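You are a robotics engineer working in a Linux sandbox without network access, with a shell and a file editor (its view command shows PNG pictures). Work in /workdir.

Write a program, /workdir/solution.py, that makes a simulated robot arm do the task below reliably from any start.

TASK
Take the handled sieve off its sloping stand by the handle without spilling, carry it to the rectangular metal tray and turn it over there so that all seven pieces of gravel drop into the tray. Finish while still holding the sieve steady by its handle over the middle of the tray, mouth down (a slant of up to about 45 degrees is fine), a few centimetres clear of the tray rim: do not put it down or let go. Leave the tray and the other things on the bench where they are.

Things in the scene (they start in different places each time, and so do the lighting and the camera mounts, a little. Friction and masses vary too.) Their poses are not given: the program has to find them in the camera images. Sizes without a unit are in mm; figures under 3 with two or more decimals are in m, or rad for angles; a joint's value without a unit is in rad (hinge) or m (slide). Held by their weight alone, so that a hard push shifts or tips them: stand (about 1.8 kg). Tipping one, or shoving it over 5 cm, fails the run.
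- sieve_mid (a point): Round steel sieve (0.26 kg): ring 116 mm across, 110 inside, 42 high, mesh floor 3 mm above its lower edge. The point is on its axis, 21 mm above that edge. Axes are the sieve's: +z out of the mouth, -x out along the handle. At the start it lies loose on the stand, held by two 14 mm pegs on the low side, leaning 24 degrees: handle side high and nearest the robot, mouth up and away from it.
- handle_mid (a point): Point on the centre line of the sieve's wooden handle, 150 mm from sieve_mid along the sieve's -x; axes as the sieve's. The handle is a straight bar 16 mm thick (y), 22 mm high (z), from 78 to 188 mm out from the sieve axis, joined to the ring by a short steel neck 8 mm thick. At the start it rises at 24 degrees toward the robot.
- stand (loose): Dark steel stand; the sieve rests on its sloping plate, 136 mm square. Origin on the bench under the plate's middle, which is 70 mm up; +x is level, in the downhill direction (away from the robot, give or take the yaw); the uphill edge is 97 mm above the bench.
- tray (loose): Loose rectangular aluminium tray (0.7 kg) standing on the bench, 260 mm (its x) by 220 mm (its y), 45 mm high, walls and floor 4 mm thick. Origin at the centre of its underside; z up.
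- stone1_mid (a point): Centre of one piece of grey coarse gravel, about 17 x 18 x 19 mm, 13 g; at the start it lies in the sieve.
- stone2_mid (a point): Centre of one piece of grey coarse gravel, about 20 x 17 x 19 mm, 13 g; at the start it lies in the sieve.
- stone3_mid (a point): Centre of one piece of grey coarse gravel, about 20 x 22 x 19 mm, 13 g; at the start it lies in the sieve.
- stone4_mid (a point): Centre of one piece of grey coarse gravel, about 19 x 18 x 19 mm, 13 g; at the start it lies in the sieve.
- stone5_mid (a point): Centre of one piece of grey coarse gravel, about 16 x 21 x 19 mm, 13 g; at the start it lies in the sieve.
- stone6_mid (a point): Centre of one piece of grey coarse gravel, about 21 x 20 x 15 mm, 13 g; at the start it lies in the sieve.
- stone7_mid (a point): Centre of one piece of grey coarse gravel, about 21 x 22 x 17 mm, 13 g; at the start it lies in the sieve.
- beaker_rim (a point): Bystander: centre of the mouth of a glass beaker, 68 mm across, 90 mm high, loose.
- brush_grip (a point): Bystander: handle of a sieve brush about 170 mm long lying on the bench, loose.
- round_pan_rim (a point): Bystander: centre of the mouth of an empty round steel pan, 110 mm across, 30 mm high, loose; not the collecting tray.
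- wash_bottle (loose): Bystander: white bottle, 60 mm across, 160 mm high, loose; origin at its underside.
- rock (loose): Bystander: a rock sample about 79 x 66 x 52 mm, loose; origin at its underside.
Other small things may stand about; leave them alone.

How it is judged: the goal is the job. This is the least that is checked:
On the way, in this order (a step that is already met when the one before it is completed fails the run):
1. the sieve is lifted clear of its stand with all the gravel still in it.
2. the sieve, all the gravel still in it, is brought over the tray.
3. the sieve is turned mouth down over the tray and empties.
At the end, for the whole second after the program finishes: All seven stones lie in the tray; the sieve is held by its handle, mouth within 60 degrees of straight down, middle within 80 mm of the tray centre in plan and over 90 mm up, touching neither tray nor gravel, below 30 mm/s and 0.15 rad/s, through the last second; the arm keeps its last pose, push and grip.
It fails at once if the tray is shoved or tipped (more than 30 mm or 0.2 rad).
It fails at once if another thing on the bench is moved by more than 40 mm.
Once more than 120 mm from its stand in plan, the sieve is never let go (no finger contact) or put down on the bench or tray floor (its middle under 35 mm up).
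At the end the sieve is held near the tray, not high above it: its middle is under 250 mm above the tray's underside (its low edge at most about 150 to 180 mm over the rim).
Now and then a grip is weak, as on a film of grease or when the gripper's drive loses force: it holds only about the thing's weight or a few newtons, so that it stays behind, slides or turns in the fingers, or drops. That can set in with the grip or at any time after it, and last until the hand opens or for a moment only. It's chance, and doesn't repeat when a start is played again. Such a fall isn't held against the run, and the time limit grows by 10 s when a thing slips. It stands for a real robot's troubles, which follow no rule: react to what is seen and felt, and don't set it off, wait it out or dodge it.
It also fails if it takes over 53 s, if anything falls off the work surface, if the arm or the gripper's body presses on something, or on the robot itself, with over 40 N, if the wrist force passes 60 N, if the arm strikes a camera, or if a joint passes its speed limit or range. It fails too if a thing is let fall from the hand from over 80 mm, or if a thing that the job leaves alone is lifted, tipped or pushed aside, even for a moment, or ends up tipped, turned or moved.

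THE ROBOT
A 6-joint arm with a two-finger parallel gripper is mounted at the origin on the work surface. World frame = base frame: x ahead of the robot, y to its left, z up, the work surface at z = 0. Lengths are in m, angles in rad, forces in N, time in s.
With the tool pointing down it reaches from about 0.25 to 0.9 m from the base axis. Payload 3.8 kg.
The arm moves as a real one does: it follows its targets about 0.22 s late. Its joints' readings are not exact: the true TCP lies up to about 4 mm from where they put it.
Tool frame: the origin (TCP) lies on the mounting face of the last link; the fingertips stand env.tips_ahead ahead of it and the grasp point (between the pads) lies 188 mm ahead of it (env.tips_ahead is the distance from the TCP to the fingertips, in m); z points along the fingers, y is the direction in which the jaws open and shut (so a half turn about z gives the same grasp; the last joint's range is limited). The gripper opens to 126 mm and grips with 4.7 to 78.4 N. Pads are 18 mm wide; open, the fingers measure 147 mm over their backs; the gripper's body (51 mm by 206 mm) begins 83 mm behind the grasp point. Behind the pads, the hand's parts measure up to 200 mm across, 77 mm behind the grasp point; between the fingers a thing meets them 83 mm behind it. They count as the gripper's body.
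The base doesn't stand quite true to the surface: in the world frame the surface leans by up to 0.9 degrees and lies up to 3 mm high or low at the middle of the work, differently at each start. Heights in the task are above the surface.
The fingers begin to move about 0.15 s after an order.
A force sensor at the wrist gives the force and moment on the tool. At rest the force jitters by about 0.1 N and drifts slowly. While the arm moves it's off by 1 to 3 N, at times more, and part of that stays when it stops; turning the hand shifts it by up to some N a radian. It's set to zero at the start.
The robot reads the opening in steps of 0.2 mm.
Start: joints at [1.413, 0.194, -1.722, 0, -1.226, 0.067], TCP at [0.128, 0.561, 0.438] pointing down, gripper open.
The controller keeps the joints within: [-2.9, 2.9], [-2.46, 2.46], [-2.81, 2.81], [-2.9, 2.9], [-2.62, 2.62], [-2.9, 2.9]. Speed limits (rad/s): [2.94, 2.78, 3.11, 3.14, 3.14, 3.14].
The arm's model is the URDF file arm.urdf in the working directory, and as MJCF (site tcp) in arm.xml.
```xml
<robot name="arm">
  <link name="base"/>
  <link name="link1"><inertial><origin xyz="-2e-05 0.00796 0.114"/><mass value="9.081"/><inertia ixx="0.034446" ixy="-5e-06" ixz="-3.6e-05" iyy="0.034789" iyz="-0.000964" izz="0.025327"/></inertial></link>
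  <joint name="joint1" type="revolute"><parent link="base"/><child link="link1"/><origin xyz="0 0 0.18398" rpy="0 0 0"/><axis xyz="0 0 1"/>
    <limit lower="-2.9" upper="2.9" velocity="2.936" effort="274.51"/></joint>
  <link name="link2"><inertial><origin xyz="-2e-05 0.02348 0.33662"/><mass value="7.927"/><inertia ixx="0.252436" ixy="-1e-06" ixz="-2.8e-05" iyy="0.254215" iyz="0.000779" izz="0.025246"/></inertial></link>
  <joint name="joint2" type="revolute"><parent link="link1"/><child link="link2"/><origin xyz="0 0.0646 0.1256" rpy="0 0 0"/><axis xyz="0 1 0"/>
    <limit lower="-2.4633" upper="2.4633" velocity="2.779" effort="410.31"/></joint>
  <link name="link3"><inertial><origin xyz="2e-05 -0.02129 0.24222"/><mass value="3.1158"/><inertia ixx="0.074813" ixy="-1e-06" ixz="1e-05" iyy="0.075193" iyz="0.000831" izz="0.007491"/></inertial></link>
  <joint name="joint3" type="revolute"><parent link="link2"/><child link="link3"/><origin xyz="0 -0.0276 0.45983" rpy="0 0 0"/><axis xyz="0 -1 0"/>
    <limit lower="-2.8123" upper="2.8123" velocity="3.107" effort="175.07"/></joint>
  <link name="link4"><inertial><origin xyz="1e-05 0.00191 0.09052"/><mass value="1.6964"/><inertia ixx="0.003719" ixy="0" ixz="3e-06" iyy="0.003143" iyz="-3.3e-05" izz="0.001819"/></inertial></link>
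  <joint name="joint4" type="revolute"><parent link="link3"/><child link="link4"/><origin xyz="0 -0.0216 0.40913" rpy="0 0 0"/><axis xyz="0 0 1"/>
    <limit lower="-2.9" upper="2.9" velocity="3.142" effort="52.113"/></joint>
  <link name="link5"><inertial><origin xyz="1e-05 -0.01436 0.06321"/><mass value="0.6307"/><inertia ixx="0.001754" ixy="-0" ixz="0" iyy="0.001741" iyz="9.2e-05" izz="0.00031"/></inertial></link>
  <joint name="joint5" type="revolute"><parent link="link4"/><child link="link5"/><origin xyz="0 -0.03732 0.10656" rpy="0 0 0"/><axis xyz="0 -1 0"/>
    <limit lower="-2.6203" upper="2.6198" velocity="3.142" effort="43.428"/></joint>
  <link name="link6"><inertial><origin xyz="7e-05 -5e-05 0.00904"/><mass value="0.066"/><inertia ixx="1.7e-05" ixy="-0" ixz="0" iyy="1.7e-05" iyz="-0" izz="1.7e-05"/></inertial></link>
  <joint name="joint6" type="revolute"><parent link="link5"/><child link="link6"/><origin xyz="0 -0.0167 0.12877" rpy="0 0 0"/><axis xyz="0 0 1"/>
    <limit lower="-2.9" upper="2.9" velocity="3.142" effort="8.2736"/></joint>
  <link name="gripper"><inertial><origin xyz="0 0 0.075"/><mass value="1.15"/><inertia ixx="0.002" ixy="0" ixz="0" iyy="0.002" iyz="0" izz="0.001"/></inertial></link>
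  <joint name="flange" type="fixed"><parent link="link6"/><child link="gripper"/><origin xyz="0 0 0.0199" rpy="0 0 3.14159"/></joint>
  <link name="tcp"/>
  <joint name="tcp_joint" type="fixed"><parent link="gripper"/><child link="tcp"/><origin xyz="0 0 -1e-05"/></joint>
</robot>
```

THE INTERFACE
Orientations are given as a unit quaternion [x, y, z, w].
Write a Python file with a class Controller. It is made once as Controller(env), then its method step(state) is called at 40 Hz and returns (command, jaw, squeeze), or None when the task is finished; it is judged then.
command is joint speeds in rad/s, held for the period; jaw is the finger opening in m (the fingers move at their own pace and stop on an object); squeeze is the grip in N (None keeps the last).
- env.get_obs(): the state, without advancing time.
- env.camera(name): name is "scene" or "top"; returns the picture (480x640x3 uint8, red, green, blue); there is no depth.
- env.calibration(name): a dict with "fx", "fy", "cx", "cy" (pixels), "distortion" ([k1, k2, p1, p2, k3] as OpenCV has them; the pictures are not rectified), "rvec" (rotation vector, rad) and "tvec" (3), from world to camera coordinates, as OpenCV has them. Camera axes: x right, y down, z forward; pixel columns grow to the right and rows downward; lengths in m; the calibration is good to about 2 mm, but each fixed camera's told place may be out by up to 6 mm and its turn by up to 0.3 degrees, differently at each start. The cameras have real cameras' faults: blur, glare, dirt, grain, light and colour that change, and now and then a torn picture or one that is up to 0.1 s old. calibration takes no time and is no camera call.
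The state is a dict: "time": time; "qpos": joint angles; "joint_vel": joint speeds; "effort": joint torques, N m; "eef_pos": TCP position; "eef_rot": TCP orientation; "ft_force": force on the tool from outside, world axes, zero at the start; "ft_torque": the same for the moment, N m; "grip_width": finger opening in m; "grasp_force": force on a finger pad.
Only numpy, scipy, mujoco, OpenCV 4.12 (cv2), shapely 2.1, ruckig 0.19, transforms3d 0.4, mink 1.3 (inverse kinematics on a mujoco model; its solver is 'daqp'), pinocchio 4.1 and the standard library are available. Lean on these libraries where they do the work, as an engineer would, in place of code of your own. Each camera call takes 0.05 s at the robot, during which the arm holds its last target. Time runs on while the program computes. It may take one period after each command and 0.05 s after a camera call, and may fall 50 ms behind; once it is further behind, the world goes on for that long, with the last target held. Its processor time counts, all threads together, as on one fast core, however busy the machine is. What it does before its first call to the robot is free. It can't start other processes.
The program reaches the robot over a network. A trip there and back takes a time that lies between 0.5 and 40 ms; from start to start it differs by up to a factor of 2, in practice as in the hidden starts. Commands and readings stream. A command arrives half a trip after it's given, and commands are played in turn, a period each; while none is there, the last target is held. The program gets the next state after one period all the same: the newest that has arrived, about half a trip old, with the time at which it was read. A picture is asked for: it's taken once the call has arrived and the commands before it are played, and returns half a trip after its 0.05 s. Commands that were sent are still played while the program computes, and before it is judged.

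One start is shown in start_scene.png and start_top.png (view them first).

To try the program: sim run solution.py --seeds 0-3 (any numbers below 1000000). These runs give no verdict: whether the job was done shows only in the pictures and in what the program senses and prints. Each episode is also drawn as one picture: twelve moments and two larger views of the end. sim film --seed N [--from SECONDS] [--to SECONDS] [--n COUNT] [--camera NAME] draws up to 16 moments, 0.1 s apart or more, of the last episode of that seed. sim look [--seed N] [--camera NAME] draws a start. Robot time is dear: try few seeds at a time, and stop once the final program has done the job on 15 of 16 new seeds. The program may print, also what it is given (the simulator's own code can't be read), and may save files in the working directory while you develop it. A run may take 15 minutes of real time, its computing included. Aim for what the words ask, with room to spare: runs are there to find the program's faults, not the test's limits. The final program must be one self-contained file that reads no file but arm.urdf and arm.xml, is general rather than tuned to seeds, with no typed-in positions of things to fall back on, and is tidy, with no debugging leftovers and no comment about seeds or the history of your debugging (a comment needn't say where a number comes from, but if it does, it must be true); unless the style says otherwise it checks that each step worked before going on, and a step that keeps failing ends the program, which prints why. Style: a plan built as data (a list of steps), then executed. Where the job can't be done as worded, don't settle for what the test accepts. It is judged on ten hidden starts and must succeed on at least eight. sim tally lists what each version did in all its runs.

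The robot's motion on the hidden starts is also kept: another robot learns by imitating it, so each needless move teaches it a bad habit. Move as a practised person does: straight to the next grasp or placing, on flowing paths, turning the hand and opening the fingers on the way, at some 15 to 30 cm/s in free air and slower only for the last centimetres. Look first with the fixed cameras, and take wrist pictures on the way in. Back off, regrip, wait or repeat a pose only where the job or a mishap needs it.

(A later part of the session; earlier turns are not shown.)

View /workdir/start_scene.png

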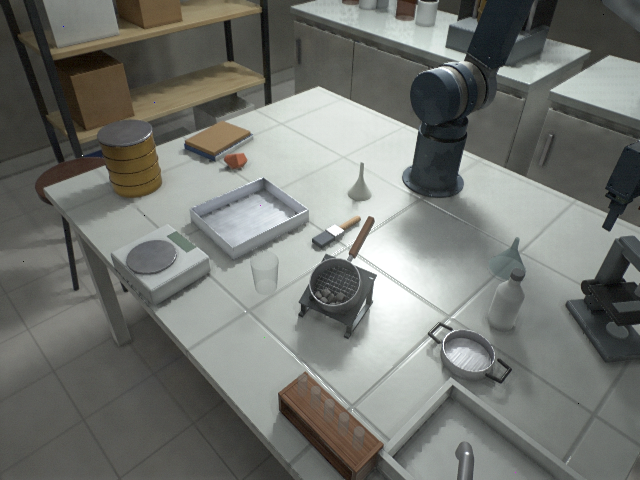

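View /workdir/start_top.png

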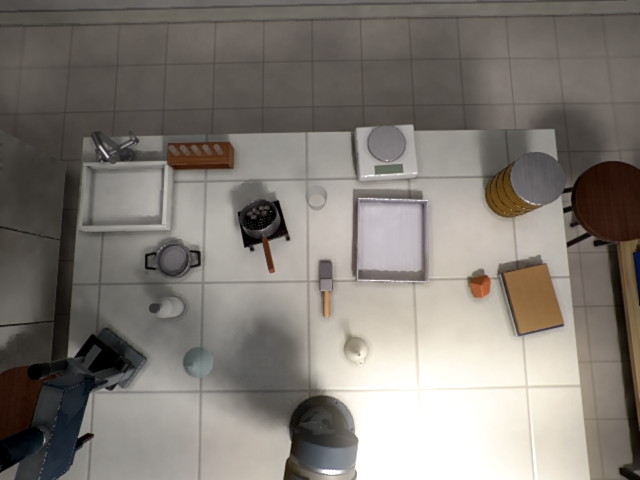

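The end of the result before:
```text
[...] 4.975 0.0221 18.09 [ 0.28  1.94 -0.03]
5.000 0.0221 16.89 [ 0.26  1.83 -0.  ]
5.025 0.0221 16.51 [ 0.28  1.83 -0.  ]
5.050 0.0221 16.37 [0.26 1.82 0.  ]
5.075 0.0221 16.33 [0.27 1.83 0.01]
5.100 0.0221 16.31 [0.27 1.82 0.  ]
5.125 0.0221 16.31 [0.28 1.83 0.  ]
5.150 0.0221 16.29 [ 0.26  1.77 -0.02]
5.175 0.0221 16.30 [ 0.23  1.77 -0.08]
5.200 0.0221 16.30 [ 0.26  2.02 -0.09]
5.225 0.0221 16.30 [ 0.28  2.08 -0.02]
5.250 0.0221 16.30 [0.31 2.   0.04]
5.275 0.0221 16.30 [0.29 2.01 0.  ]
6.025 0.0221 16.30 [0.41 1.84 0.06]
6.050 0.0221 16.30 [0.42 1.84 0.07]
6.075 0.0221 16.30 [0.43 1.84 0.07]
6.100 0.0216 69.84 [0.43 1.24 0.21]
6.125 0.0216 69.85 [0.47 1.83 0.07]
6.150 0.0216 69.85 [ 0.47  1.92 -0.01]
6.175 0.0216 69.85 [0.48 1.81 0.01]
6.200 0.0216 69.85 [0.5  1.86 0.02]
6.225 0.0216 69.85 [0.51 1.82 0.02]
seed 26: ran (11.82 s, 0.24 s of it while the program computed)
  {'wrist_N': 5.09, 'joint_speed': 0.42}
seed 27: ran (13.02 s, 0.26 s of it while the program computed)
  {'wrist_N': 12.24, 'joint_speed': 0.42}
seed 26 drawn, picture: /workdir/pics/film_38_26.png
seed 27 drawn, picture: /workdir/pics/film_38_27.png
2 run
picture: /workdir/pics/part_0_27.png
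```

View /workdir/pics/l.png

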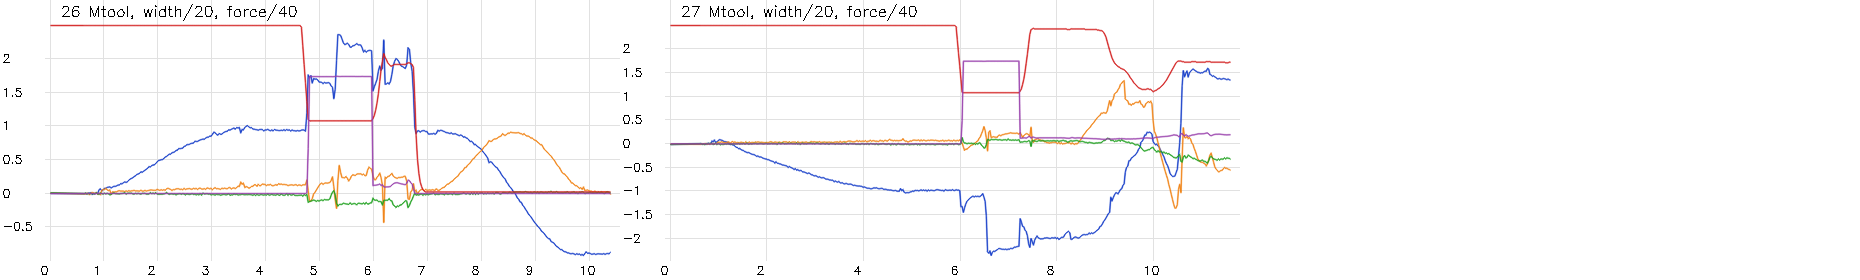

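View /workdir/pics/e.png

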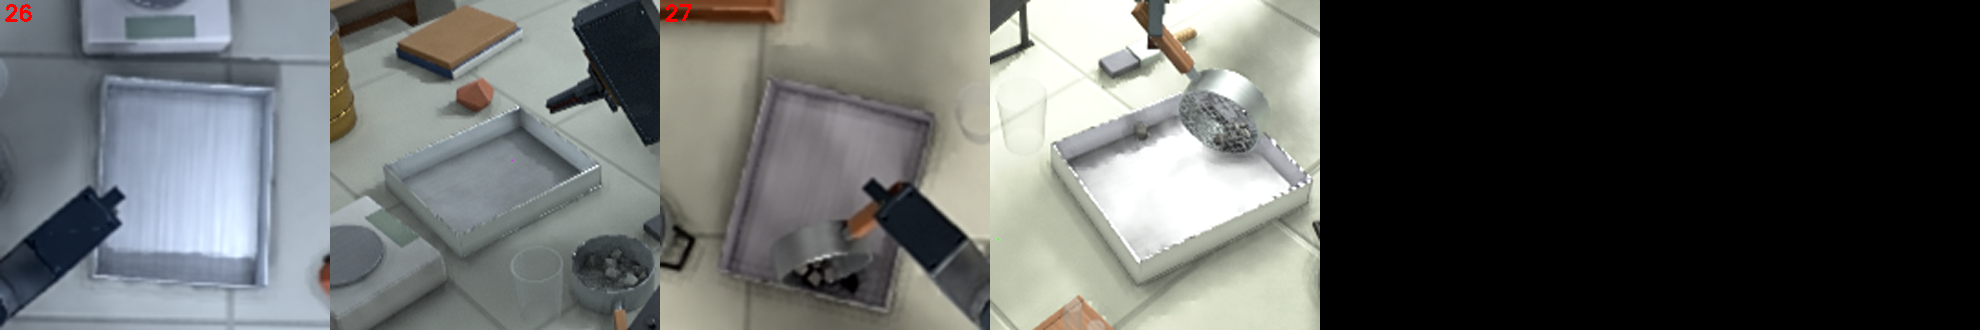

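```bash
cd /workdir; cat > solution.py <<'E'
"""Take the sieve off its stand by the handle and empty its gravel into the tray.

The two fixed cameras locate the sieve's handle and the tray. The hand pinches the handle from
above and below, so that the pads bear the sieve's moment, lifts it, swings it over the tray and
rolls it mouth down in one flowing motion. The fingers' readings and the wrist moment tell
whether the sieve is held, whether it has turned in the fingers, and whether it has emptied.

A pose is a 4x4 matrix. "hand" is the tool frame moved out to the grasp point; "grip" is the
hand's pose in the sieve's frame.
"""
from collections import Counter, deque
from dataclasses import dataclass
from typing import Callable

import cv2
import mink
import mujoco
import numpy as np
import ruckig
from scipy.interpolate import BSpline, CubicSpline
from scipy.ndimage import gaussian_filter1d
from scipy.optimize import minimize
from scipy.spatial.transform import Rotation

cv2.setNumThreads(1)

# The things (m, rad, N).
RING_HALF_HEIGHT = 0.021
HANDLE_FROM, HANDLE_TO, HANDLE_THICK, HANDLE_HIGH = 0.078, 0.188, 0.016, 0.022
STAND_SLOPE, STAND_HEIGHT = np.radians(24), 0.070
TRAY_LENGTH, TRAY_WIDTH, TRAY_HEIGHT, TRAY_WALL = 0.260, 0.220, 0.045, 0.004
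SIEVE_WEIGHT, GRAVEL_WEIGHT = 0.26 * 9.81, 7 * 0.013 * 9.81

# The robot.
PERIOD = 0.025
REACH = (0.25, 0.90)
GRASP_AHEAD = 0.188             # from the TCP to the grasp point
WRIST_BEHIND = 0.149            # from the TCP back to the centre of the wrist
JOINT_RANGE = np.array([2.9, 2.46, 2.81, 2.9, 2.62, 2.9]) - 0.02
JOINT_SPEED, JOINT_BEND = 1.3, 3.0      # rad/s along a path, rad/s^2 through its bends

# How the job is done.
FAST, SLOW = 0.28, 0.08         # m/s in free air, and at the handle
JAW_OPEN, SQUEEZE = 0.072, 75.0
GRIP_OUT = 0.135                # grasp point, out from the sieve's axis
GRIP_RAISE = 0.002              # so that closing tends to lift the sieve, not press it on the stand
ENTRY = 0.09                    # this far back along the handle the fingers are clear of its end
WRIST_ROOM = 0.245              # least distance of the wrist from the base axis
CARRY_HEIGHT, POUR_HEIGHT = 0.19, 0.128         # of the sieve's middle
POUR_SLANT = np.radians(28)
THROW = (0.012, 0.022)          # the gravel lands this far back and towards the mouth's side
REGRIP_RANGE = 0.10             # further than this from the stand the sieve is never let go
BUMP_FORCE = 15.0
TURN_MOMENT = 0.17              # N m of unexplained moment that means the sieve has turned
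TRIES = 4

# Carry and pour: share of the way to the tray, height, roll (degrees), share of THROW, speed.
POUR_ROUTE = [
    (0.00, CARRY_HEIGHT - 0.030, 0, 1.0, 0.22),
    (0.20, CARRY_HEIGHT, 0, 1.0, FAST),
    (0.48, CARRY_HEIGHT, 0, 1.0, FAST),
    (0.74, CARRY_HEIGHT - 0.015, 0, 1.0, FAST),
    (0.91, POUR_HEIGHT + 0.022, 12, 1.0, 0.22),
    (0.99, POUR_HEIGHT + 0.004, 42, 1.0, 0.2),
    (1.00, POUR_HEIGHT, 78, 1.0, 0.2),
    (1.00, POUR_HEIGHT, 112, 1.0, 0.2),
    (1.00, POUR_HEIGHT, 146, 0.9, 0.2),
    (1.00, POUR_HEIGHT, 168, 0.5, 0.2),
    (1.00, POUR_HEIGHT, 180, 0.2, 0.2),
]
# Pour for a grip that can't be trusted with a twist: the sieve is turned while it hangs from the
# fingers. Pitch of the handle and roll about it (degrees), height.
HANGING_ROUTE = [
    (30, 0, CARRY_HEIGHT), (50, 0, 0.16), (70, 5, 0.145), (82, 35, 0.14), (84, 72, 0.14),
    (84, 108, 0.14), (82, 145, 0.14), (70, 175, 0.14), (55, 180, 0.14), (40, 180, 0.14),
    (25, 180, 0.135),
]

UP = np.array([0.0, 0.0, 1.0])


class Failure(Exception):
    """The job can't go on; the message says why."""


class Mishap(Failure):
    """A step did not work, but can be mended and tried again."""


# ------------------------------------------------------------------------------------ geometry

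def turn(axes, angles):
    return Rotation.from_euler(axes, angles).as_matrix()


def frame(rot, pos=(0.0, 0.0, 0.0)):
    pose = np.eye(4)
    pose[:3, :3], pose[:3, 3] = rot, pos
    return pose


def shift(x, y, z):
    return frame(np.eye(3), (x, y, z))


def apply(pose, points):
    return points @ pose[:3, :3].T + pose[:3, 3]


def plan_distance(a, b):
    return np.linalg.norm(a[:2, 3] - b[:2, 3])


# -------------------------------------------------------------------------------------- seeing

class View:
    """What one camera shows (the median of a few pictures), with the camera's geometry."""

    def __init__(self, pictures, cal):
        rgb = np.median(pictures, axis=0).astype(np.float32)
        self.K = np.array([[cal["fx"], 0, cal["cx"]], [0, cal["fy"], cal["cy"]], [0, 0, 1.0]])
        self.distortion = np.asarray(cal["distortion"], float)
        self.rot = Rotation.from_rotvec(cal["rvec"]).as_matrix()
        self.tvec = np.asarray(cal["tvec"], float)
        self.centre = -self.rot.T @ self.tvec
        self.grey = rgb.mean(axis=2)
        # Colours relative to their surroundings, which takes out the light's level and tint.
        small = cv2.resize(rgb, None, fx=0.25, fy=0.25, interpolation=cv2.INTER_AREA)
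        around = cv2.medianBlur(small.astype(np.uint8), 25).astype(np.float32) + 1
        relative = rgb / cv2.resize(around, self.grey.shape[::-1])
        self.lightness = relative.mean(axis=2)
        self.wood = cv2.GaussianBlur(relative[..., 0] - relative[..., 2], (0, 0), 0.7)

    def project(self, points):
        """Pixels of world points; unlike cv2.projectPoints it spends no time on Jacobians."""
        cam = points @ self.rot.T + self.tvec
        x, y = cam[..., 0] / cam[..., 2], cam[..., 1] / cam[..., 2]
        k1, k2, p1, p2, k3 = self.distortion
        r2 = x * x + y * y
        radial = 1 + r2 * (k1 + r2 * (k2 + r2 * k3))
        bent = np.stack([x * radial + 2 * p1 * x * y + p2 * (r2 + 2 * x * x),
                         y * radial + 2 * p2 * x * y + p1 * (r2 + 2 * y * y)], -1)
        return (bent * np.diag(self.K)[:2] + self.K[:2, 2]).astype(np.float32)

    def at_height(self, pixel, z):
        """The world point at height z that is seen at a pixel."""
        xy = cv2.undistortPoints(np.array([[pixel]], float), self.K, self.distortion)[0, 0]
        ray = self.rot.T @ np.append(xy, 1.0)
        return self.centre + ray * (z - self.centre[2]) / ray[2]

    def sample(self, image, points):
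        """Values of an image at world points given as a (rows, columns, 3) array."""
        return cv2.remap(image, self.project(points), None, cv2.INTER_LINEAR,
                         borderMode=cv2.BORDER_REPLICATE)


HANDLE_CENTRE = np.array([-(HANDLE_FROM + HANDLE_TO) / 2, 0, 0])
HANDLE_CORNERS = np.array([[x, y, z] for x in (-HANDLE_FROM, -HANDLE_TO)
                           for y in (-HANDLE_THICK / 2, HANDLE_THICK / 2)
                           for z in (-HANDLE_HIGH / 2, HANDLE_HIGH / 2)])
HANDLE_REST_HEIGHT = (STAND_HEIGHT + RING_HALF_HEIGHT * np.cos(STAND_SLOPE)
                      - HANDLE_CENTRE[0] * np.sin(STAND_SLOPE))
BOWL_SPOTS = np.array([[[x, y, 0] for x in (-0.035, 0, 0.035)] for y in (-0.035, 0, 0.035)])


def resting_sieve(x, y, yaw, z=HANDLE_REST_HEIGHT):
    """Pose of the sieve on its stand with the centre of its handle at x, y, z."""
    rot = turn("ZY", [yaw, STAND_SLOPE])
    return frame(rot, np.array([x, y, z]) - rot @ HANDLE_CENTRE)


def handle_outline(view, place):
    return cv2.convexHull(view.project(apply(resting_sieve(*place), HANDLE_CORNERS)))[:, 0]


def handle_match(outline, pixels, wood, blur):
    """Correlation of a filled outline with the wood seen at some pixels."""
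    edges = np.roll(outline, -1, axis=0) - outline
    outward = np.stack([edges[:, 1], -edges[:, 0]], 1)
    outward /= np.linalg.norm(outward, axis=1, keepdims=True) + 1e-9
    model = -np.tanh((pixels @ outward.T - (outline * outward).sum(axis=1)).max(axis=1) / blur)
    model, wood = model - model.mean(), wood - wood.mean()
    return float(model @ wood / (np.linalg.norm(model) * np.linalg.norm(wood) + 1e-9))


def fit_handle(view, place):
    """Refine the resting handle's place (x, y, yaw) in one view; returns it and its match."""
    steps = np.array([0.004, 0.004, 0.04])
    for margin, blur in ((10, 2.5), (5, 1.2)):
        window = np.zeros(view.grey.shape, np.uint8)
        outline = np.round(handle_outline(view, place)).astype(np.int32)
        cv2.fillConvexPoly(window, outline, 1)
        cv2.polylines(window, [outline], True, 1, 2 * margin)
        if not window.any():
            return place, 0.0
        pixels, wood = cv2.findNonZero(window)[:, 0].astype(np.float32), view.wood[window > 0]
        best = minimize(
            lambda u: -handle_match(handle_outline(view, place + u * steps), pixels, wood, blur),
            np.zeros(3), method="Nelder-Mead",
            options=dict(initial_simplex=np.eye(4, 3, -1), xatol=0.04, fatol=1e-3, maxfev=120))
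        place = place + best.x * steps
    return place, -best.fun


def wooden_bars(view, threshold):
    """The place (x, y, yaw) that each handle-sized streak of wood would have as the handle."""
    count, labels, stats, _ = cv2.connectedComponentsWithStats((view.wood > threshold).astype(np.uint8))
    rise = (HANDLE_TO - HANDLE_FROM) / 2 * np.sin(STAND_SLOPE)
    for label in range(1, count):
        if not 60 < stats[label, cv2.CC_STAT_AREA] < 900:
            continue
        pixels = cv2.findNonZero((labels == label).astype(np.uint8))[:, 0].astype(float)
        spread, axes = np.linalg.eigh(np.cov(pixels.T))
        if spread[1] < 5 * spread[0]:
            continue
        half = axes[:, 1] * np.sqrt(3 * spread[1])
        for towards_bowl in (half, -half):
            low = view.at_height(pixels.mean(axis=0) + towards_bowl, HANDLE_REST_HEIGHT - rise)
            high = view.at_height(pixels.mean(axis=0) - towards_bowl, HANDLE_REST_HEIGHT + rise)
            centre, along = (low + high)[:2] / 2, (low - high)[:2]
            if along @ centre > 0 and REACH[0] < np.linalg.norm(centre) < REACH[1]:
                yield np.append(centre, np.arctan2(along[1], along[0]))


def shows_bowl(view, place):
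    """Whether the dark bowl and stand show where a handle at this place would have them."""
    spots = apply(resting_sieve(*place), BOWL_SPOTS)
    return np.percentile(view.sample(view.lightness, spots), 70) < 0.8


def fuse_handle(fits):
    """The sieve's pose from (view, place) pairs: nearest to all lines of sight and to its known height."""
    weight = 2.0 * np.outer(UP, UP)
    pull = weight @ (HANDLE_REST_HEIGHT * UP)
    for view, place in fits:
        point = np.append(place[:2], HANDLE_REST_HEIGHT)
        ray = (point - view.centre) / np.linalg.norm(point - view.centre)
        across = np.eye(3) - np.outer(ray, ray)
        weight, pull = weight + across, pull + across @ point
    x, y, z = np.linalg.solve(weight, pull)
    return resting_sieve(x, y, np.mean([place[2] for _, place in fits]), z)


def find_sieve(views):
    """Pose of the sieve on its stand, from both views unless the handle is obscured in one."""
    best_match, best_fits = 0.85, None
    for threshold in (0.11, 0.06, 0.18):
        for first, second in (views, views[::-1]):
            for guess in wooden_bars(first, threshold):
                if not all(shows_bowl(view, guess) for view in views):
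                    continue
                place, match = fit_handle(first, guess)
                other, other_match = fit_handle(second, place)
                if min(match, other_match) > 0.7 and np.linalg.norm((place - other)[:2]) < 0.035:
                    return fuse_handle([(first, place), (second, other)])
                if match > best_match:
                    best_match, best_fits = match, [(first, place)]
    if best_fits is None:
        raise Mishap("the sieve is not seen on its stand")
    return fuse_handle(best_fits)


def plan_edges(view, xs, ys, z):
    """Edges in a plan of the bench at height z: strength, cosine and sine of twice their normal."""
    grid = np.stack(np.broadcast_arrays(xs[:, None], ys[None, :], z), -1)
    plan = view.sample(cv2.GaussianBlur(np.log(view.grey + 20), (0, 0), 0.6), grid)
    gx, gy = cv2.Sobel(plan, cv2.CV_32F, 0, 1), cv2.Sobel(plan, cv2.CV_32F, 1, 0)
    cos2, sin2 = (cv2.GaussianBlur(g, (0, 0), 0.7) for g in (gx * gx - gy * gy, 2 * gx * gy))
    size = np.hypot(cos2, sin2) + 1e-9
    return np.sqrt(size) / (np.sqrt(size) + 0.2), cos2 / size, sin2 / size


def rectangle_score(edges, yaw, half):
    """For every cell of a plan, how well all four sides of a rectangle centred there show."""
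    strength, cos2, sin2 = edges
    rows, cols = strength.shape
    pad = int(np.hypot(*half)) + 2
    axes = turn("z", yaw)[:2, :2].T
    facing = cos2 * np.float32(np.cos(2 * yaw)) + sin2 * np.float32(np.sin(2 * yaw))
    score = np.ones_like(strength)
    for k, sense in ((0, 1), (1, -1)):
        aligned = np.pad(strength * np.square(np.square(np.maximum(sense * facing, 0))), pad)
        along = np.outer(np.linspace(-0.9, 0.9, 10) * half[1 - k], axes[1 - k])
        for side in (-half[k], half[k]):
            spots = np.round(side * axes[k] + along).astype(int) + pad
            score *= 0.05 + sum(aligned[i:i + rows, j:j + cols] for i, j in spots) / len(spots)
    return np.sqrt(np.sqrt(score))


def find_tray(views, cell=0.005):
    """Pose of the tray: the box of its size, within reach, whose rim and foot show in both views."""
    xs, ys = np.arange(0.15, 1.0, cell), np.arange(-0.7, 0.7, cell)
    plans = [[plan_edges(view, xs, ys, z) for z in (TRAY_HEIGHT, TRAY_WALL / 2)] for view in views]
    radius = np.hypot(xs[:, None], ys[None, :])
    reachable = (radius > REACH[0]) & (radius < REACH[1] - 0.05)
    half = (np.array([TRAY_LENGTH, TRAY_WIDTH]) - TRAY_WALL) / 2 / cell
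    best, tray = 0.06, None
    for yaw in np.radians(np.arange(-90, 90, 3.6)):
        score = reachable.astype(np.float32)
        for rim, foot in plans:
            seen = rectangle_score(rim, yaw, half) * np.sqrt(rectangle_score(foot, yaw, half))
            # Spread a little, since the cameras' mounting errors make the views disagree.
            score *= cv2.GaussianBlur(cv2.dilate(seen, np.ones((3, 3), np.uint8)), (0, 0), 1.0)
        i, j = np.unravel_index(score.argmax(), score.shape)
        if score[i, j] > best:
            best, tray = score[i, j], frame(turn("z", yaw), (xs[i], ys[j], 0.0))
    if tray is None:
        raise Mishap("the tray is not seen")
    return tray


# -------------------------------------------------------------------------------------- moving

class Arm:
    """Forward and inverse kinematics of the hand."""

    def __init__(self):
        self.config = mink.Configuration(mujoco.MjModel.from_xml_path("arm.xml"))
        self.task = mink.FrameTask("tcp", "site", position_cost=1.0, orientation_cost=0.3, lm_damping=0.1)

    def hand(self, q):
        self.config.update(q)
        tcp = self.config.data.site("tcp")
        return frame(tcp.xmat.reshape(3, 3), tcp.xpos) @ shift(0, 0, GRASP_AHEAD)

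    def joints(self, hand, near):
        self.config.update(near)
        self.task.set_target(mink.SE3.from_matrix(hand @ shift(0, 0, -GRASP_AHEAD)))
        for _ in range(80):
            change = mink.solve_ik(self.config, [self.task], 1.0, "daqp", damping=1e-6, limits=[])
            size = np.abs(change).max()
            self.config.integrate_inplace(change, 0.4 / max(size, 0.4))
            if size < 1e-3:
                return self.config.q
        raise Failure("a pose is out of the arm's reach")

    def keys(self, q, waypoints):
        """(joints, speed) keys that start at q and follow (hand, speed) waypoints."""
        keys = [(q, waypoints[0][1])]
        for hand, speed in waypoints:
            keys.append((self.joints(hand, keys[-1][0]), speed))
        return keys


class Motion:
    """A smooth joint path from the first key to the last, rounding off the keys between."""

    def __init__(self, arm, keys, lead=0.0):
        """Each key is (joints, speed); the speed is that of a point lead ahead of the grasp point."""
        degree = min(3, len(keys) - 1)
        spans = len(keys) - degree
        knots = np.concatenate([np.zeros(degree), np.arange(spans + 1), np.full(degree, spans)])
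        samples = BSpline(knots, [np.append(*key) for key in keys], degree)(np.linspace(0, spans, 24 * spans + 1))
        q, speed = samples[:, :6], samples[1:, 6]
        if (np.abs(q) > JOINT_RANGE).any():
            raise Failure("the motion would leave a joint's range")
        points = np.array([apply(arm.hand(each), np.array([0, 0, lead])) for each in q])
        strides = np.diff(q, axis=0)
        needs = [np.linalg.norm(np.diff(points, axis=0), axis=1) / speed,
                 np.abs(strides).max(axis=1) / JOINT_SPEED,
                 np.sqrt(np.linalg.norm(np.gradient(strides, axis=0), axis=1) / JOINT_BEND)]
        lapses = gaussian_filter1d(np.linalg.norm(needs, 4, axis=0) + 1e-5, 6, mode="nearest")
        clock = np.append(0, np.cumsum(lapses))
        self.path = CubicSpline(clock, q)
        # Ruckig eases the path's clock in and out.
        self.ease = ruckig.Ruckig(1, PERIOD)
        self.now, self.next = ruckig.InputParameter(1), ruckig.OutputParameter(1)
        self.now.current_position, self.now.target_position = [0.0], [clock[-1]]
        self.now.max_velocity, self.now.max_acceleration, self.now.max_jerk = [1.0], [2.5], [12.0]
        self.done = False

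    def advance(self):
        """The joint target one period on."""
        self.done = self.ease.update(self.now, self.next) != ruckig.Result.Working
        self.next.pass_to_input(self.now)
        return self.path(np.clip(self.next.new_position[0], 0, self.path.x[-1]))

    def brake(self):
        self.now.control_interface = ruckig.ControlInterface.Velocity
        self.now.max_acceleration, self.now.max_jerk = [4.5], [45.0]


def wrist_of(hand):
    return apply(hand, np.array([0, 0, -GRASP_AHEAD - WRIST_BEHIND]))


@dataclass
class Grip:
    """A pinch on the top and bottom of the handle."""
    skew: float     # the fingers' angle to the handle, about the sieve's axis
    sense: int      # which way the hand will roll to pour; it starts a half turn back from there

    @property
    def square(self):
        """The hand's axes in the sieve's frame when there is no skew."""
        return np.array([[0, 0, 1.0], [-self.sense, 0, 0], [0, -self.sense, 0]])

    @property
    def pose(self):
        return frame(turn("z", self.skew) @ self.square, (-GRIP_OUT, 0, 0))

    def sieve(self, hand):
        return hand @ np.linalg.inv(self.pose)


def choose_grip(arm, sieve):
    """The straightest grip that keeps the wrist clear of the robot's base, and its joints."""
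    for skew in sorted(np.radians(np.arange(-45, 46, 2.5)), key=abs):
        hand = sieve @ shift(-ENTRY, 0, 0) @ Grip(skew, 1).pose
        wrist = wrist_of(hand)
        if np.linalg.norm(wrist[:2]) > WRIST_ROOM:
            grip = Grip(skew, int(np.sign(np.cross(wrist, hand[:3, 2])[2])))
            # Elbow up and wrist bent the way it is at the start, so no singularity is crossed.
            posture = np.array([np.arctan2(wrist[1], wrist[0]), 0.3, -2.4, 1.7 * grip.sense, -1.1, -grip.sense])
            return grip, arm.joints(sieve @ shift(0, 0, GRIP_RAISE) @ grip.pose, posture)
    raise Failure("there is no room for the hand behind the handle")


def reach_keys(arm, q, sieve, q_grip):
    """Over the things on the bench, down behind the handle's end, and in along the handle."""
    goal = arm.hand(q_grip)

    def behind(back, up=0.0):
        return arm.joints(shift(*(up * UP - back * sieve[:3, 0])) @ goal, q_grip)

    keys = [(q, FAST)]
    if plan_distance(arm.hand(q), goal) > 2 * ENTRY:
        high = behind(ENTRY, 0.11)
        keys += [(q + share * (high - q), FAST) for share in (0.4, 0.8)] + [(behind(ENTRY, 0.055), FAST)]
    return keys + [(behind(ENTRY), 0.22), (behind(0.04), 0.16), (q_grip, SLOW)]


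def pour_waypoints(hand, grip, tray, heading):
    """Up off the stand, across to the tray and a half turn about the fingers' axis."""
    start = grip.sieve(hand)[:3, 3]
    middle_in_hand = np.linalg.inv(grip.pose)[:3, 3]
    first = Rotation.from_matrix(hand[:3, :3] @ grip.square.T).as_euler("ZYX")
    last = np.array([heading, POUR_SLANT, 0.0])
    against_throw = turn("z", heading) @ [THROW[0], grip.sense * THROW[1], 0]
    waypoints = [(shift(0, 0, 0.025) @ hand, 0.14)]
    for share, height, roll, throw, speed in POUR_ROUTE:
        middle = start + share * (tray[:3, 3] + throw * against_throw - start)
        angles = first + share * (last - first) + [0, 0, grip.sense * np.radians(roll)]
        rot = turn("ZYX", angles) @ grip.square
        waypoints.append((frame(rot, np.append(middle[:2], height) - rot @ middle_in_hand), speed))
    return waypoints


def hanging_waypoints(hand, grip, tray, heading):
    """From wherever the sieve has got to, the rest of HANGING_ROUTE."""
    sieve = grip.sieve(hand)
    ahead, left, up = turn("z", heading).T @ sieve[:3, 2]
    rolled = np.degrees(np.arctan2(abs(left), (ahead + up) / np.sqrt(2)))
    arrived = plan_distance(sieve, tray) < 0.08
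    if not arrived and rolled < 45:
        route = HANGING_ROUTE
    elif rolled < 130:
        route = [row for row in HANGING_ROUTE[1:] if rolled < 25 or row[1] > rolled]
    else:
        route = HANGING_ROUTE[-1:]
    waypoints = []
    for pitch, roll, height in route:
        pitch, roll = np.radians([pitch, roll])
        rot = turn("ZYX", [heading - grip.skew * np.cos(roll), pitch, grip.sense * roll])
        waypoints.append((frame(rot, tray[:3, 3] + height * UP) @ grip.pose, 0.2))
    return waypoints


# ------------------------------------------------------------------------------------- the job

@dataclass
class Step:
    name: str
    act: Callable       # generator of joint targets, one a period
    check: Callable     # raises if the step has not worked
    mend: Callable      # generator run after a mishap; returns the name of the step to go on from


class Controller:
    def __init__(self, env):
        self.env = env
        self.arm = Arm()
        self.state = self.hand = self.target = self.motion = None
        self.sieve = self.tray = self.grip = self.q_grip = self.heading = None
        self.jaw = JAW_OPEN
        self.recent = deque(maxlen=8)   # (hand pose, wrist moment) of the last few periods
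        self.hand_moment = 0.0          # the empty hand's weight times its lever from the TCP
        self.weighings = []             # of the full sieve, while it is carried
        self.shaky = False              # the grip has failed where the sieve can't be set down
        self.plan = [
            Step("look", self.look, self.check_found, self.look_again),
            Step("reach", self.reach, self.check_at_handle, self.back_off),
            Step("grip", self.close, self.check_grip, self.regrip),
            Step("lift", self.lift, self.check_lifted, self.save_grip),
            Step("carry", self.carry, self.check_over_tray, self.save_grip),
            Step("pour", self.pour, self.check_poured, self.save_grip),
        ]
        self.targets = self.execute()

    def step(self, state):
        self.state = state
        self.hand = self.arm.hand(np.asarray(state["qpos"]))
        self.recent.append((self.hand, np.asarray(state["ft_torque"])))
        if self.target is None:
            self.target = np.array(state["qpos"])
        target = next(self.targets, None)
        if target is None:
            return None
        speeds, self.target = (target - self.target) / PERIOD, target
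        return speeds, self.jaw, SQUEEZE

    def execute(self):
        names = [step.name for step in self.plan]
        mishaps = Counter()
        index = 0
        try:
            while index < len(self.plan):
                step = self.plan[index]
                try:
                    yield from step.act()
                    step.check()
                    index += 1
                except Mishap as mishap:
                    mishaps[step.name] += 1
                    if mishaps[step.name] == TRIES:
                        raise Failure(f"{mishap}, at the last of {TRIES} tries") from None
                    print(f"{self.state['time']:.1f} s, {step.name}: {mishap}")
                    yield from self.halt()
                    index = names.index((yield from step.mend()))
            print("done: the emptied sieve is held mouth down over the tray")
        except Failure as failure:
            print(f"stopped at '{step.name}': {failure}")
            yield from self.halt()

    # Playing motions.

    def play(self, watch=lambda: None, until=lambda: False):
        """Go on with the current motion until a condition holds, or else to its end."""
        while not (self.motion.done or until()):
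            watch()
            yield self.motion.advance()

    def wait(self, until, limit):
        for _ in range(round(limit / PERIOD)):
            if until():
                return
            yield self.target

    def settle(self):
        yield from self.wait(lambda: np.abs(self.state["qpos"] - self.target).max() < 0.006, 0.8)

    def halt(self):
        if self.motion is not None and not self.motion.done:
            self.motion.brake()
            yield from self.play()
        yield from self.settle()

    def move(self, waypoints, until=lambda: False):
        self.motion = Motion(self.arm, self.arm.keys(self.target, waypoints))
        yield from self.play(until=until)
        yield from self.halt()

    # Feeling.

    def load(self, grip=None):
        """Recent horizontal levers from the TCP: the held weight's times that weight, and the sieve's."""
        felt, levers = [], []
        for hand, moment in self.recent:
            felt.append(np.array([moment[1], -moment[0]]) - self.hand_moment * hand[:2, 2])
            levers.append((grip or self.grip).sieve(hand)[:2, 3] - hand[:2, 3] + GRASP_AHEAD * hand[:2, 2])
        return np.mean(felt, axis=0), np.mean(levers, axis=0)

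    def weight(self):
        felt, lever = self.load()
        return felt @ lever / (lever @ lever)

    def full_weight(self):
        return np.median(self.weighings) if self.weighings else SIEVE_WEIGHT + GRAVEL_WEIGHT

    def unexplained_moment(self, grip):
        """How far the felt moment is from any that the sieve in this grip could have."""
        felt, lever = self.load(grip)
        full = self.full_weight()
        may_have_emptied = grip.sieve(self.hand)[2, 2] < 0
        weight = np.clip(felt @ lever / (lever @ lever), full - 1.2 * GRAVEL_WEIGHT * may_have_emptied, full)
        return np.linalg.norm(felt - weight * lever)

    def holds_something(self):
        return self.state["grip_width"] > HANDLE_THICK / 2

    def pads_are_flat(self):
        return abs(self.state["grip_width"] - HANDLE_HIGH) < 0.003

    def pushed(self):
        return np.linalg.norm(self.state["ft_force"]) > BUMP_FORCE

    def watch_reach(self):
        if self.pushed():
            at_handle = plan_distance(self.hand, self.arm.hand(self.q_grip)) < 1.5 * ENTRY
            raise (Mishap if at_handle else Failure)("the hand has bumped into something")

    def check_grip(self):
        if not self.holds_something():
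            raise Mishap("there is nothing between the fingers")
        if self.shaky:
            return
        if not self.pads_are_flat():
            raise Mishap("the handle is askew between the fingers")
        if self.state["grasp_force"] < SQUEEZE / 2:
            raise Mishap("the grip is weak")

    def watch_sieve(self):
        self.check_grip()
        if self.unexplained_moment(self.grip) > TURN_MOMENT * (1 + self.shaky):
            raise Mishap("the sieve has shifted in the fingers")

    # The steps and their checks.

    def look(self):
        views = [View([self.env.camera(name) for _ in range(3)], self.env.calibration(name))
                 for name in ("top", "scene")]
        self.sieve = find_sieve(views)
        if self.tray is None:
            self.tray = find_tray(views)
        yield self.target

    def check_found(self):
        if plan_distance(self.sieve, self.tray) < TRAY_WIDTH / 2:
            self.tray = None
            raise Mishap("the tray is seen where the sieve is")

    def reach(self):
        self.grip, self.q_grip = choose_grip(self.arm, self.sieve)
        self.motion = Motion(self.arm, reach_keys(self.arm, self.target, self.sieve, self.q_grip))
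        yield from self.play(self.watch_reach)
        yield from self.wait(self.at_handle, 0.8)

    def at_handle(self):
        return np.linalg.norm(self.hand[:3, 3] - self.arm.hand(self.q_grip)[:3, 3]) < 0.006

    def check_at_handle(self):
        if not self.at_handle():
            raise Mishap("the hand has not reached the handle")

    def close(self):
        self.hand_moment = np.median([np.cross(UP, hand[:3, 2]) @ moment / (hand[:2, 2] @ hand[:2, 2])
                                      for hand, moment in self.recent])
        self.jaw = 0.0
        yield from self.wait(lambda: self.pads_are_flat() and self.state["grasp_force"] > 0.8 * SQUEEZE, 0.9)

    def lift(self):
        hand = self.arm.hand(self.target)
        aim = self.tray[:3, 3] - wrist_of(hand)
        self.heading = np.arctan2(aim[1], aim[0])
        self.weighings = []
        self.start(pour_waypoints)
        yield from self.play(self.check_grip, until=lambda: self.hand[2, 3] > hand[2, 3] + 0.04)

    def start(self, route):
        waypoints = route(self.arm.hand(self.target), self.grip, self.tray, self.heading)
        self.motion = Motion(self.arm, self.arm.keys(self.target, waypoints), lead=GRIP_OUT)

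    def check_lifted(self):
        if not 0.7 < self.weight() / (SIEVE_WEIGHT + GRAVEL_WEIGHT) < 1.6:
            raise Mishap(f"the hand bears {self.weight():.1f} N, which is not the full sieve")

    def carry(self):
        def weigh_and_watch():
            self.weighings.append(self.weight())
            self.watch_sieve()

        yield from self.play(weigh_and_watch, until=self.over_tray)

    def over_tray(self):
        return plan_distance(self.grip.sieve(self.hand), self.tray) < 0.06

    def check_over_tray(self):
        if not self.over_tray():
            raise Mishap("the sieve has not reached the tray")
        if self.weight() < self.full_weight() - GRAVEL_WEIGHT and not self.shaky:
            raise Failure("the gravel has been spilt on the way")

    def pour(self):
        yield from self.play(self.watch_sieve)
        yield from self.settle()

    def check_poured(self):
        self.check_grip()
        if self.unexplained_moment(self.grip) > 0.7 * TURN_MOMENT:
            raise Mishap("the sieve has turned away from the middle of the tray")
        if self.weight() > self.full_weight() - GRAVEL_WEIGHT / 2:
            raise Mishap("the sieve still weighs as if gravel were in it")

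    # Mending.

    def look_again(self):
        yield self.target
        return "look"

    def open(self):
        self.jaw = JAW_OPEN
        yield from self.wait(lambda: self.state["grip_width"] > JAW_OPEN - 0.003, 1.0)

    def back_off(self):
        """Withdraw along the handle, so that the cameras can see it afresh."""
        yield from self.open()
        hand, along = self.arm.hand(self.target), self.sieve[:3, 0]
        way = ENTRY + (hand - self.arm.hand(self.q_grip))[:3, 3] @ along
        yield from self.move([(shift(*(-max(way, 0.01) * along)) @ hand, 0.2)])
        return "look"

    def regrip(self, shifted=False):
        if shifted or not self.pads_are_flat():
            return (yield from self.back_off())
        yield from self.open()
        return "grip"

    def save_grip(self):
        """Near the stand, set the sieve back and take it anew; further out, go on without a twist."""
        if not self.shaky and plan_distance(self.grip.sieve(self.hand), self.sieve) < REGRIP_RANGE:
            return (yield from self.set_back())
        if not self.holds_something():
            raise Failure("the sieve has fallen out of the hand")
        self.shaky = True
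        self.grip = self.felt_grip()
        self.start(hanging_waypoints)
        return "pour" if self.grip.sieve(self.hand)[2, 2] < 0.5 or self.over_tray() else "carry"

    def felt_grip(self):
        """The grip that best explains the wrist moment, with a preference for the least slip."""
        slips = np.radians(np.arange(-80, 81, 4))
        grips = [Grip(self.grip.skew + slip, self.grip.sense) for slip in slips]
        costs = [self.unexplained_moment(grip) + 0.06 * abs(slip) for grip, slip in zip(grips, slips)]
        return grips[int(np.argmin(costs))]

    def set_back(self):
        if not self.holds_something():
            return (yield from self.back_off())
        shifted = not self.pads_are_flat() or self.unexplained_moment(self.grip) > TURN_MOMENT
        rest = self.arm.hand(self.q_grip)
        height = self.hand[2, 3] - rest[2, 3]
        above = [(shift(0, 0, share * height) @ rest, speed) for share, speed in ((0.8, 0.2), (0.3, 0.12))]
        yield from self.move(above + [(rest, 0.05)], until=self.pushed)
        return (yield from self.regrip(shifted))
E
cat > off.py <<'E'
# offline: perception on all saved starts, monitors on logged runs
import pickle,glob,time,numpy as np,solution as s
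from solution import *
np.set_printoptions(precision=3,suppress=True,linewidth=200)
old=pickle.load(open('poses.pkl','rb'))
for f in sorted(glob.glob('data/s*.pkl')):
    d=pickle.load(open(f,'rb'));t=time.process_time()
    V=[View(d[c],d[c+'_cal']) for c in('top','scene')];S=find_sieve(V);T=find_tray(V);o=old[f[-7:-4]]
    print(f[-7:-4],(S-o[0])[:3,3]*1e3,(T-o[1])[:2,3]*1e3,'%.2f'%(time.process_time()-t),end=' | ')
print()
for k in list(range(20,26))+list(range(28,32)):
    log,pics,(S,T,g,cal)=pickle.load(open(f'logs/s{k:03d}.pkl','rb'))
    c=Controller(None);c.grip,qg=choose_grip(c.arm,S);c.grip.skew=np.arctan2(g[1,2],g[0,2]);c.tray=T
    assert np.allclose(c.grip.pose[:3,:3],g[:3,:3])
    ph=0;mx=[0,0]
    for l in log:
        c.hand=c.arm.hand(l['qpos']);c.recent.append((c.hand,l['ft_torque']))
        if ph==0 and l['jaw']==0:
            next(c.close.__func__(type('x',(),{'recent':c.recent,'wait':lambda *a:iter([0])})()));ph=1;z0=c.arm.hand(l['cmd'])[2,3]
            c.hand_moment=np.median([np.cross(UP,h[:3,2])@m/(h[:2,2]@h[:2,2]) for h,m in c.recent])
        elif ph==1 and c.hand[2,3]>z0+.04: ph=2;wl=c.weight()
        elif ph==2:
            c.weighings.append(c.weight());mx[0]=max(mx[0],c.unexplained_moment(c.grip))
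            if c.over_tray():ph=3;wo=c.weight()
        elif ph==3: mx[1]=max(mx[1],c.unexplained_moment(c.grip))
    print(k,'k %.2f lift %.2f full %.2f over %.2f end %.2f drop %.2f'%(c.hand_moment,wl,c.full_weight(),wo,c.weight(),c.full_weight()-c.weight()),np.array(mx),'%.3f'%c.unexplained_moment(c.grip))
E
OMP_NUM_THREADS=1 python off.py
```

```text
000 [ 0.04 -0.11 -0.03] [0. 0.] 0.28 | 001 [ 0.213 -0.159 -0.139] [0. 0.] 0.27 | 002 [ 0.119 -0.454 -0.03 ] [0. 0.] 0.27 | 003 [-0.065 -0.231 -0.002] [0. 0.] 0.26 | 004 [ 0.008  0.019 -0.009] [0. 0.] 0.24 | 005 [-0.216 -0.353  0.032] [0. 0.] 0.26 | 006 [ 0.22   0.058 -0.077] [0. 0.] 0.25 | 007 [ 0.03  -0.007 -0.011] [0. 0.] 0.24 | 008 [-0.038  0.017  0.013] [0. 0.] 0.24 | 009 [-0.122 -0.152  0.1  ] [0. 0.] 0.26 | 010 [-0.029  0.139  0.01 ] [0. 0.] 0.25 | 011 [ 0.074  0.053 -0.014] [0. 0.] 0.25 | 012 [-0.053 -0.022 -0.067] [0. 0.] 0.25 | 013 [-0.124  0.61   0.047] [0. 0.] 0.25 | 014 [-0.049 -0.767 -0.058] [0. 0.] 0.24 | 015 [-0.069 -0.1   -0.012] [0. 0.] 0.25 | 016 [ 0.054 -1.168 -0.066] [0. 0.] 0.25 | 017 [ 0.142  0.166 -0.085] [0. 0.] 0.24 | 018 [-0.155  0.173  0.077] [0. 0.] 0.24 | 019 [ 0.036 -0.037 -0.022] [0. 0.] 0.25 | 
20 k 1.04 lift 3.52 full 3.39 over 3.51 end 2.42 drop 0.96 [0.146 0.102] 0.030
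21 k 1.04 lift 3.30 full 3.14 over 3.13 end 2.26 drop 0.88 [0.084 0.059] 0.038
22 k 1.01 lift 3.91 full 3.69 over 3.73 end 2.77 drop 0.92 [0.081 0.106] 0.053
23 k 1.09 lift 3.54 full 3.36 over 3.22 end 2.26 drop 1.09 [0.085 0.121] 0.102
24 k 1.03 lift 4.24 full 4.03 over 4.06 end 3.16 drop 0.86 [0.068 0.072] 0.069
25 k 1.02 lift 3.53 full 3.33 over 3.41 end 2.45 drop 0.88 [0.118 0.071] 0.054
28 k 1.00 lift 4.43 full 4.25 over 4.17 end 3.37 drop 0.89 [0.091 0.09 ] 0.075
29 k 1.05 lift 3.41 full 3.22 over 3.33 end 2.34 drop 0.88 [0.102 0.056] 0.042
30 k 1.02 lift 3.76 full 3.54 over 3.66 end 2.80 drop 0.74 [0.085 0.06 ] 0.029
31 k 1.04 lift 3.68 full 3.50 over 3.48 end 2.67 drop 0.82 [0.067 0.058] 0.040
```

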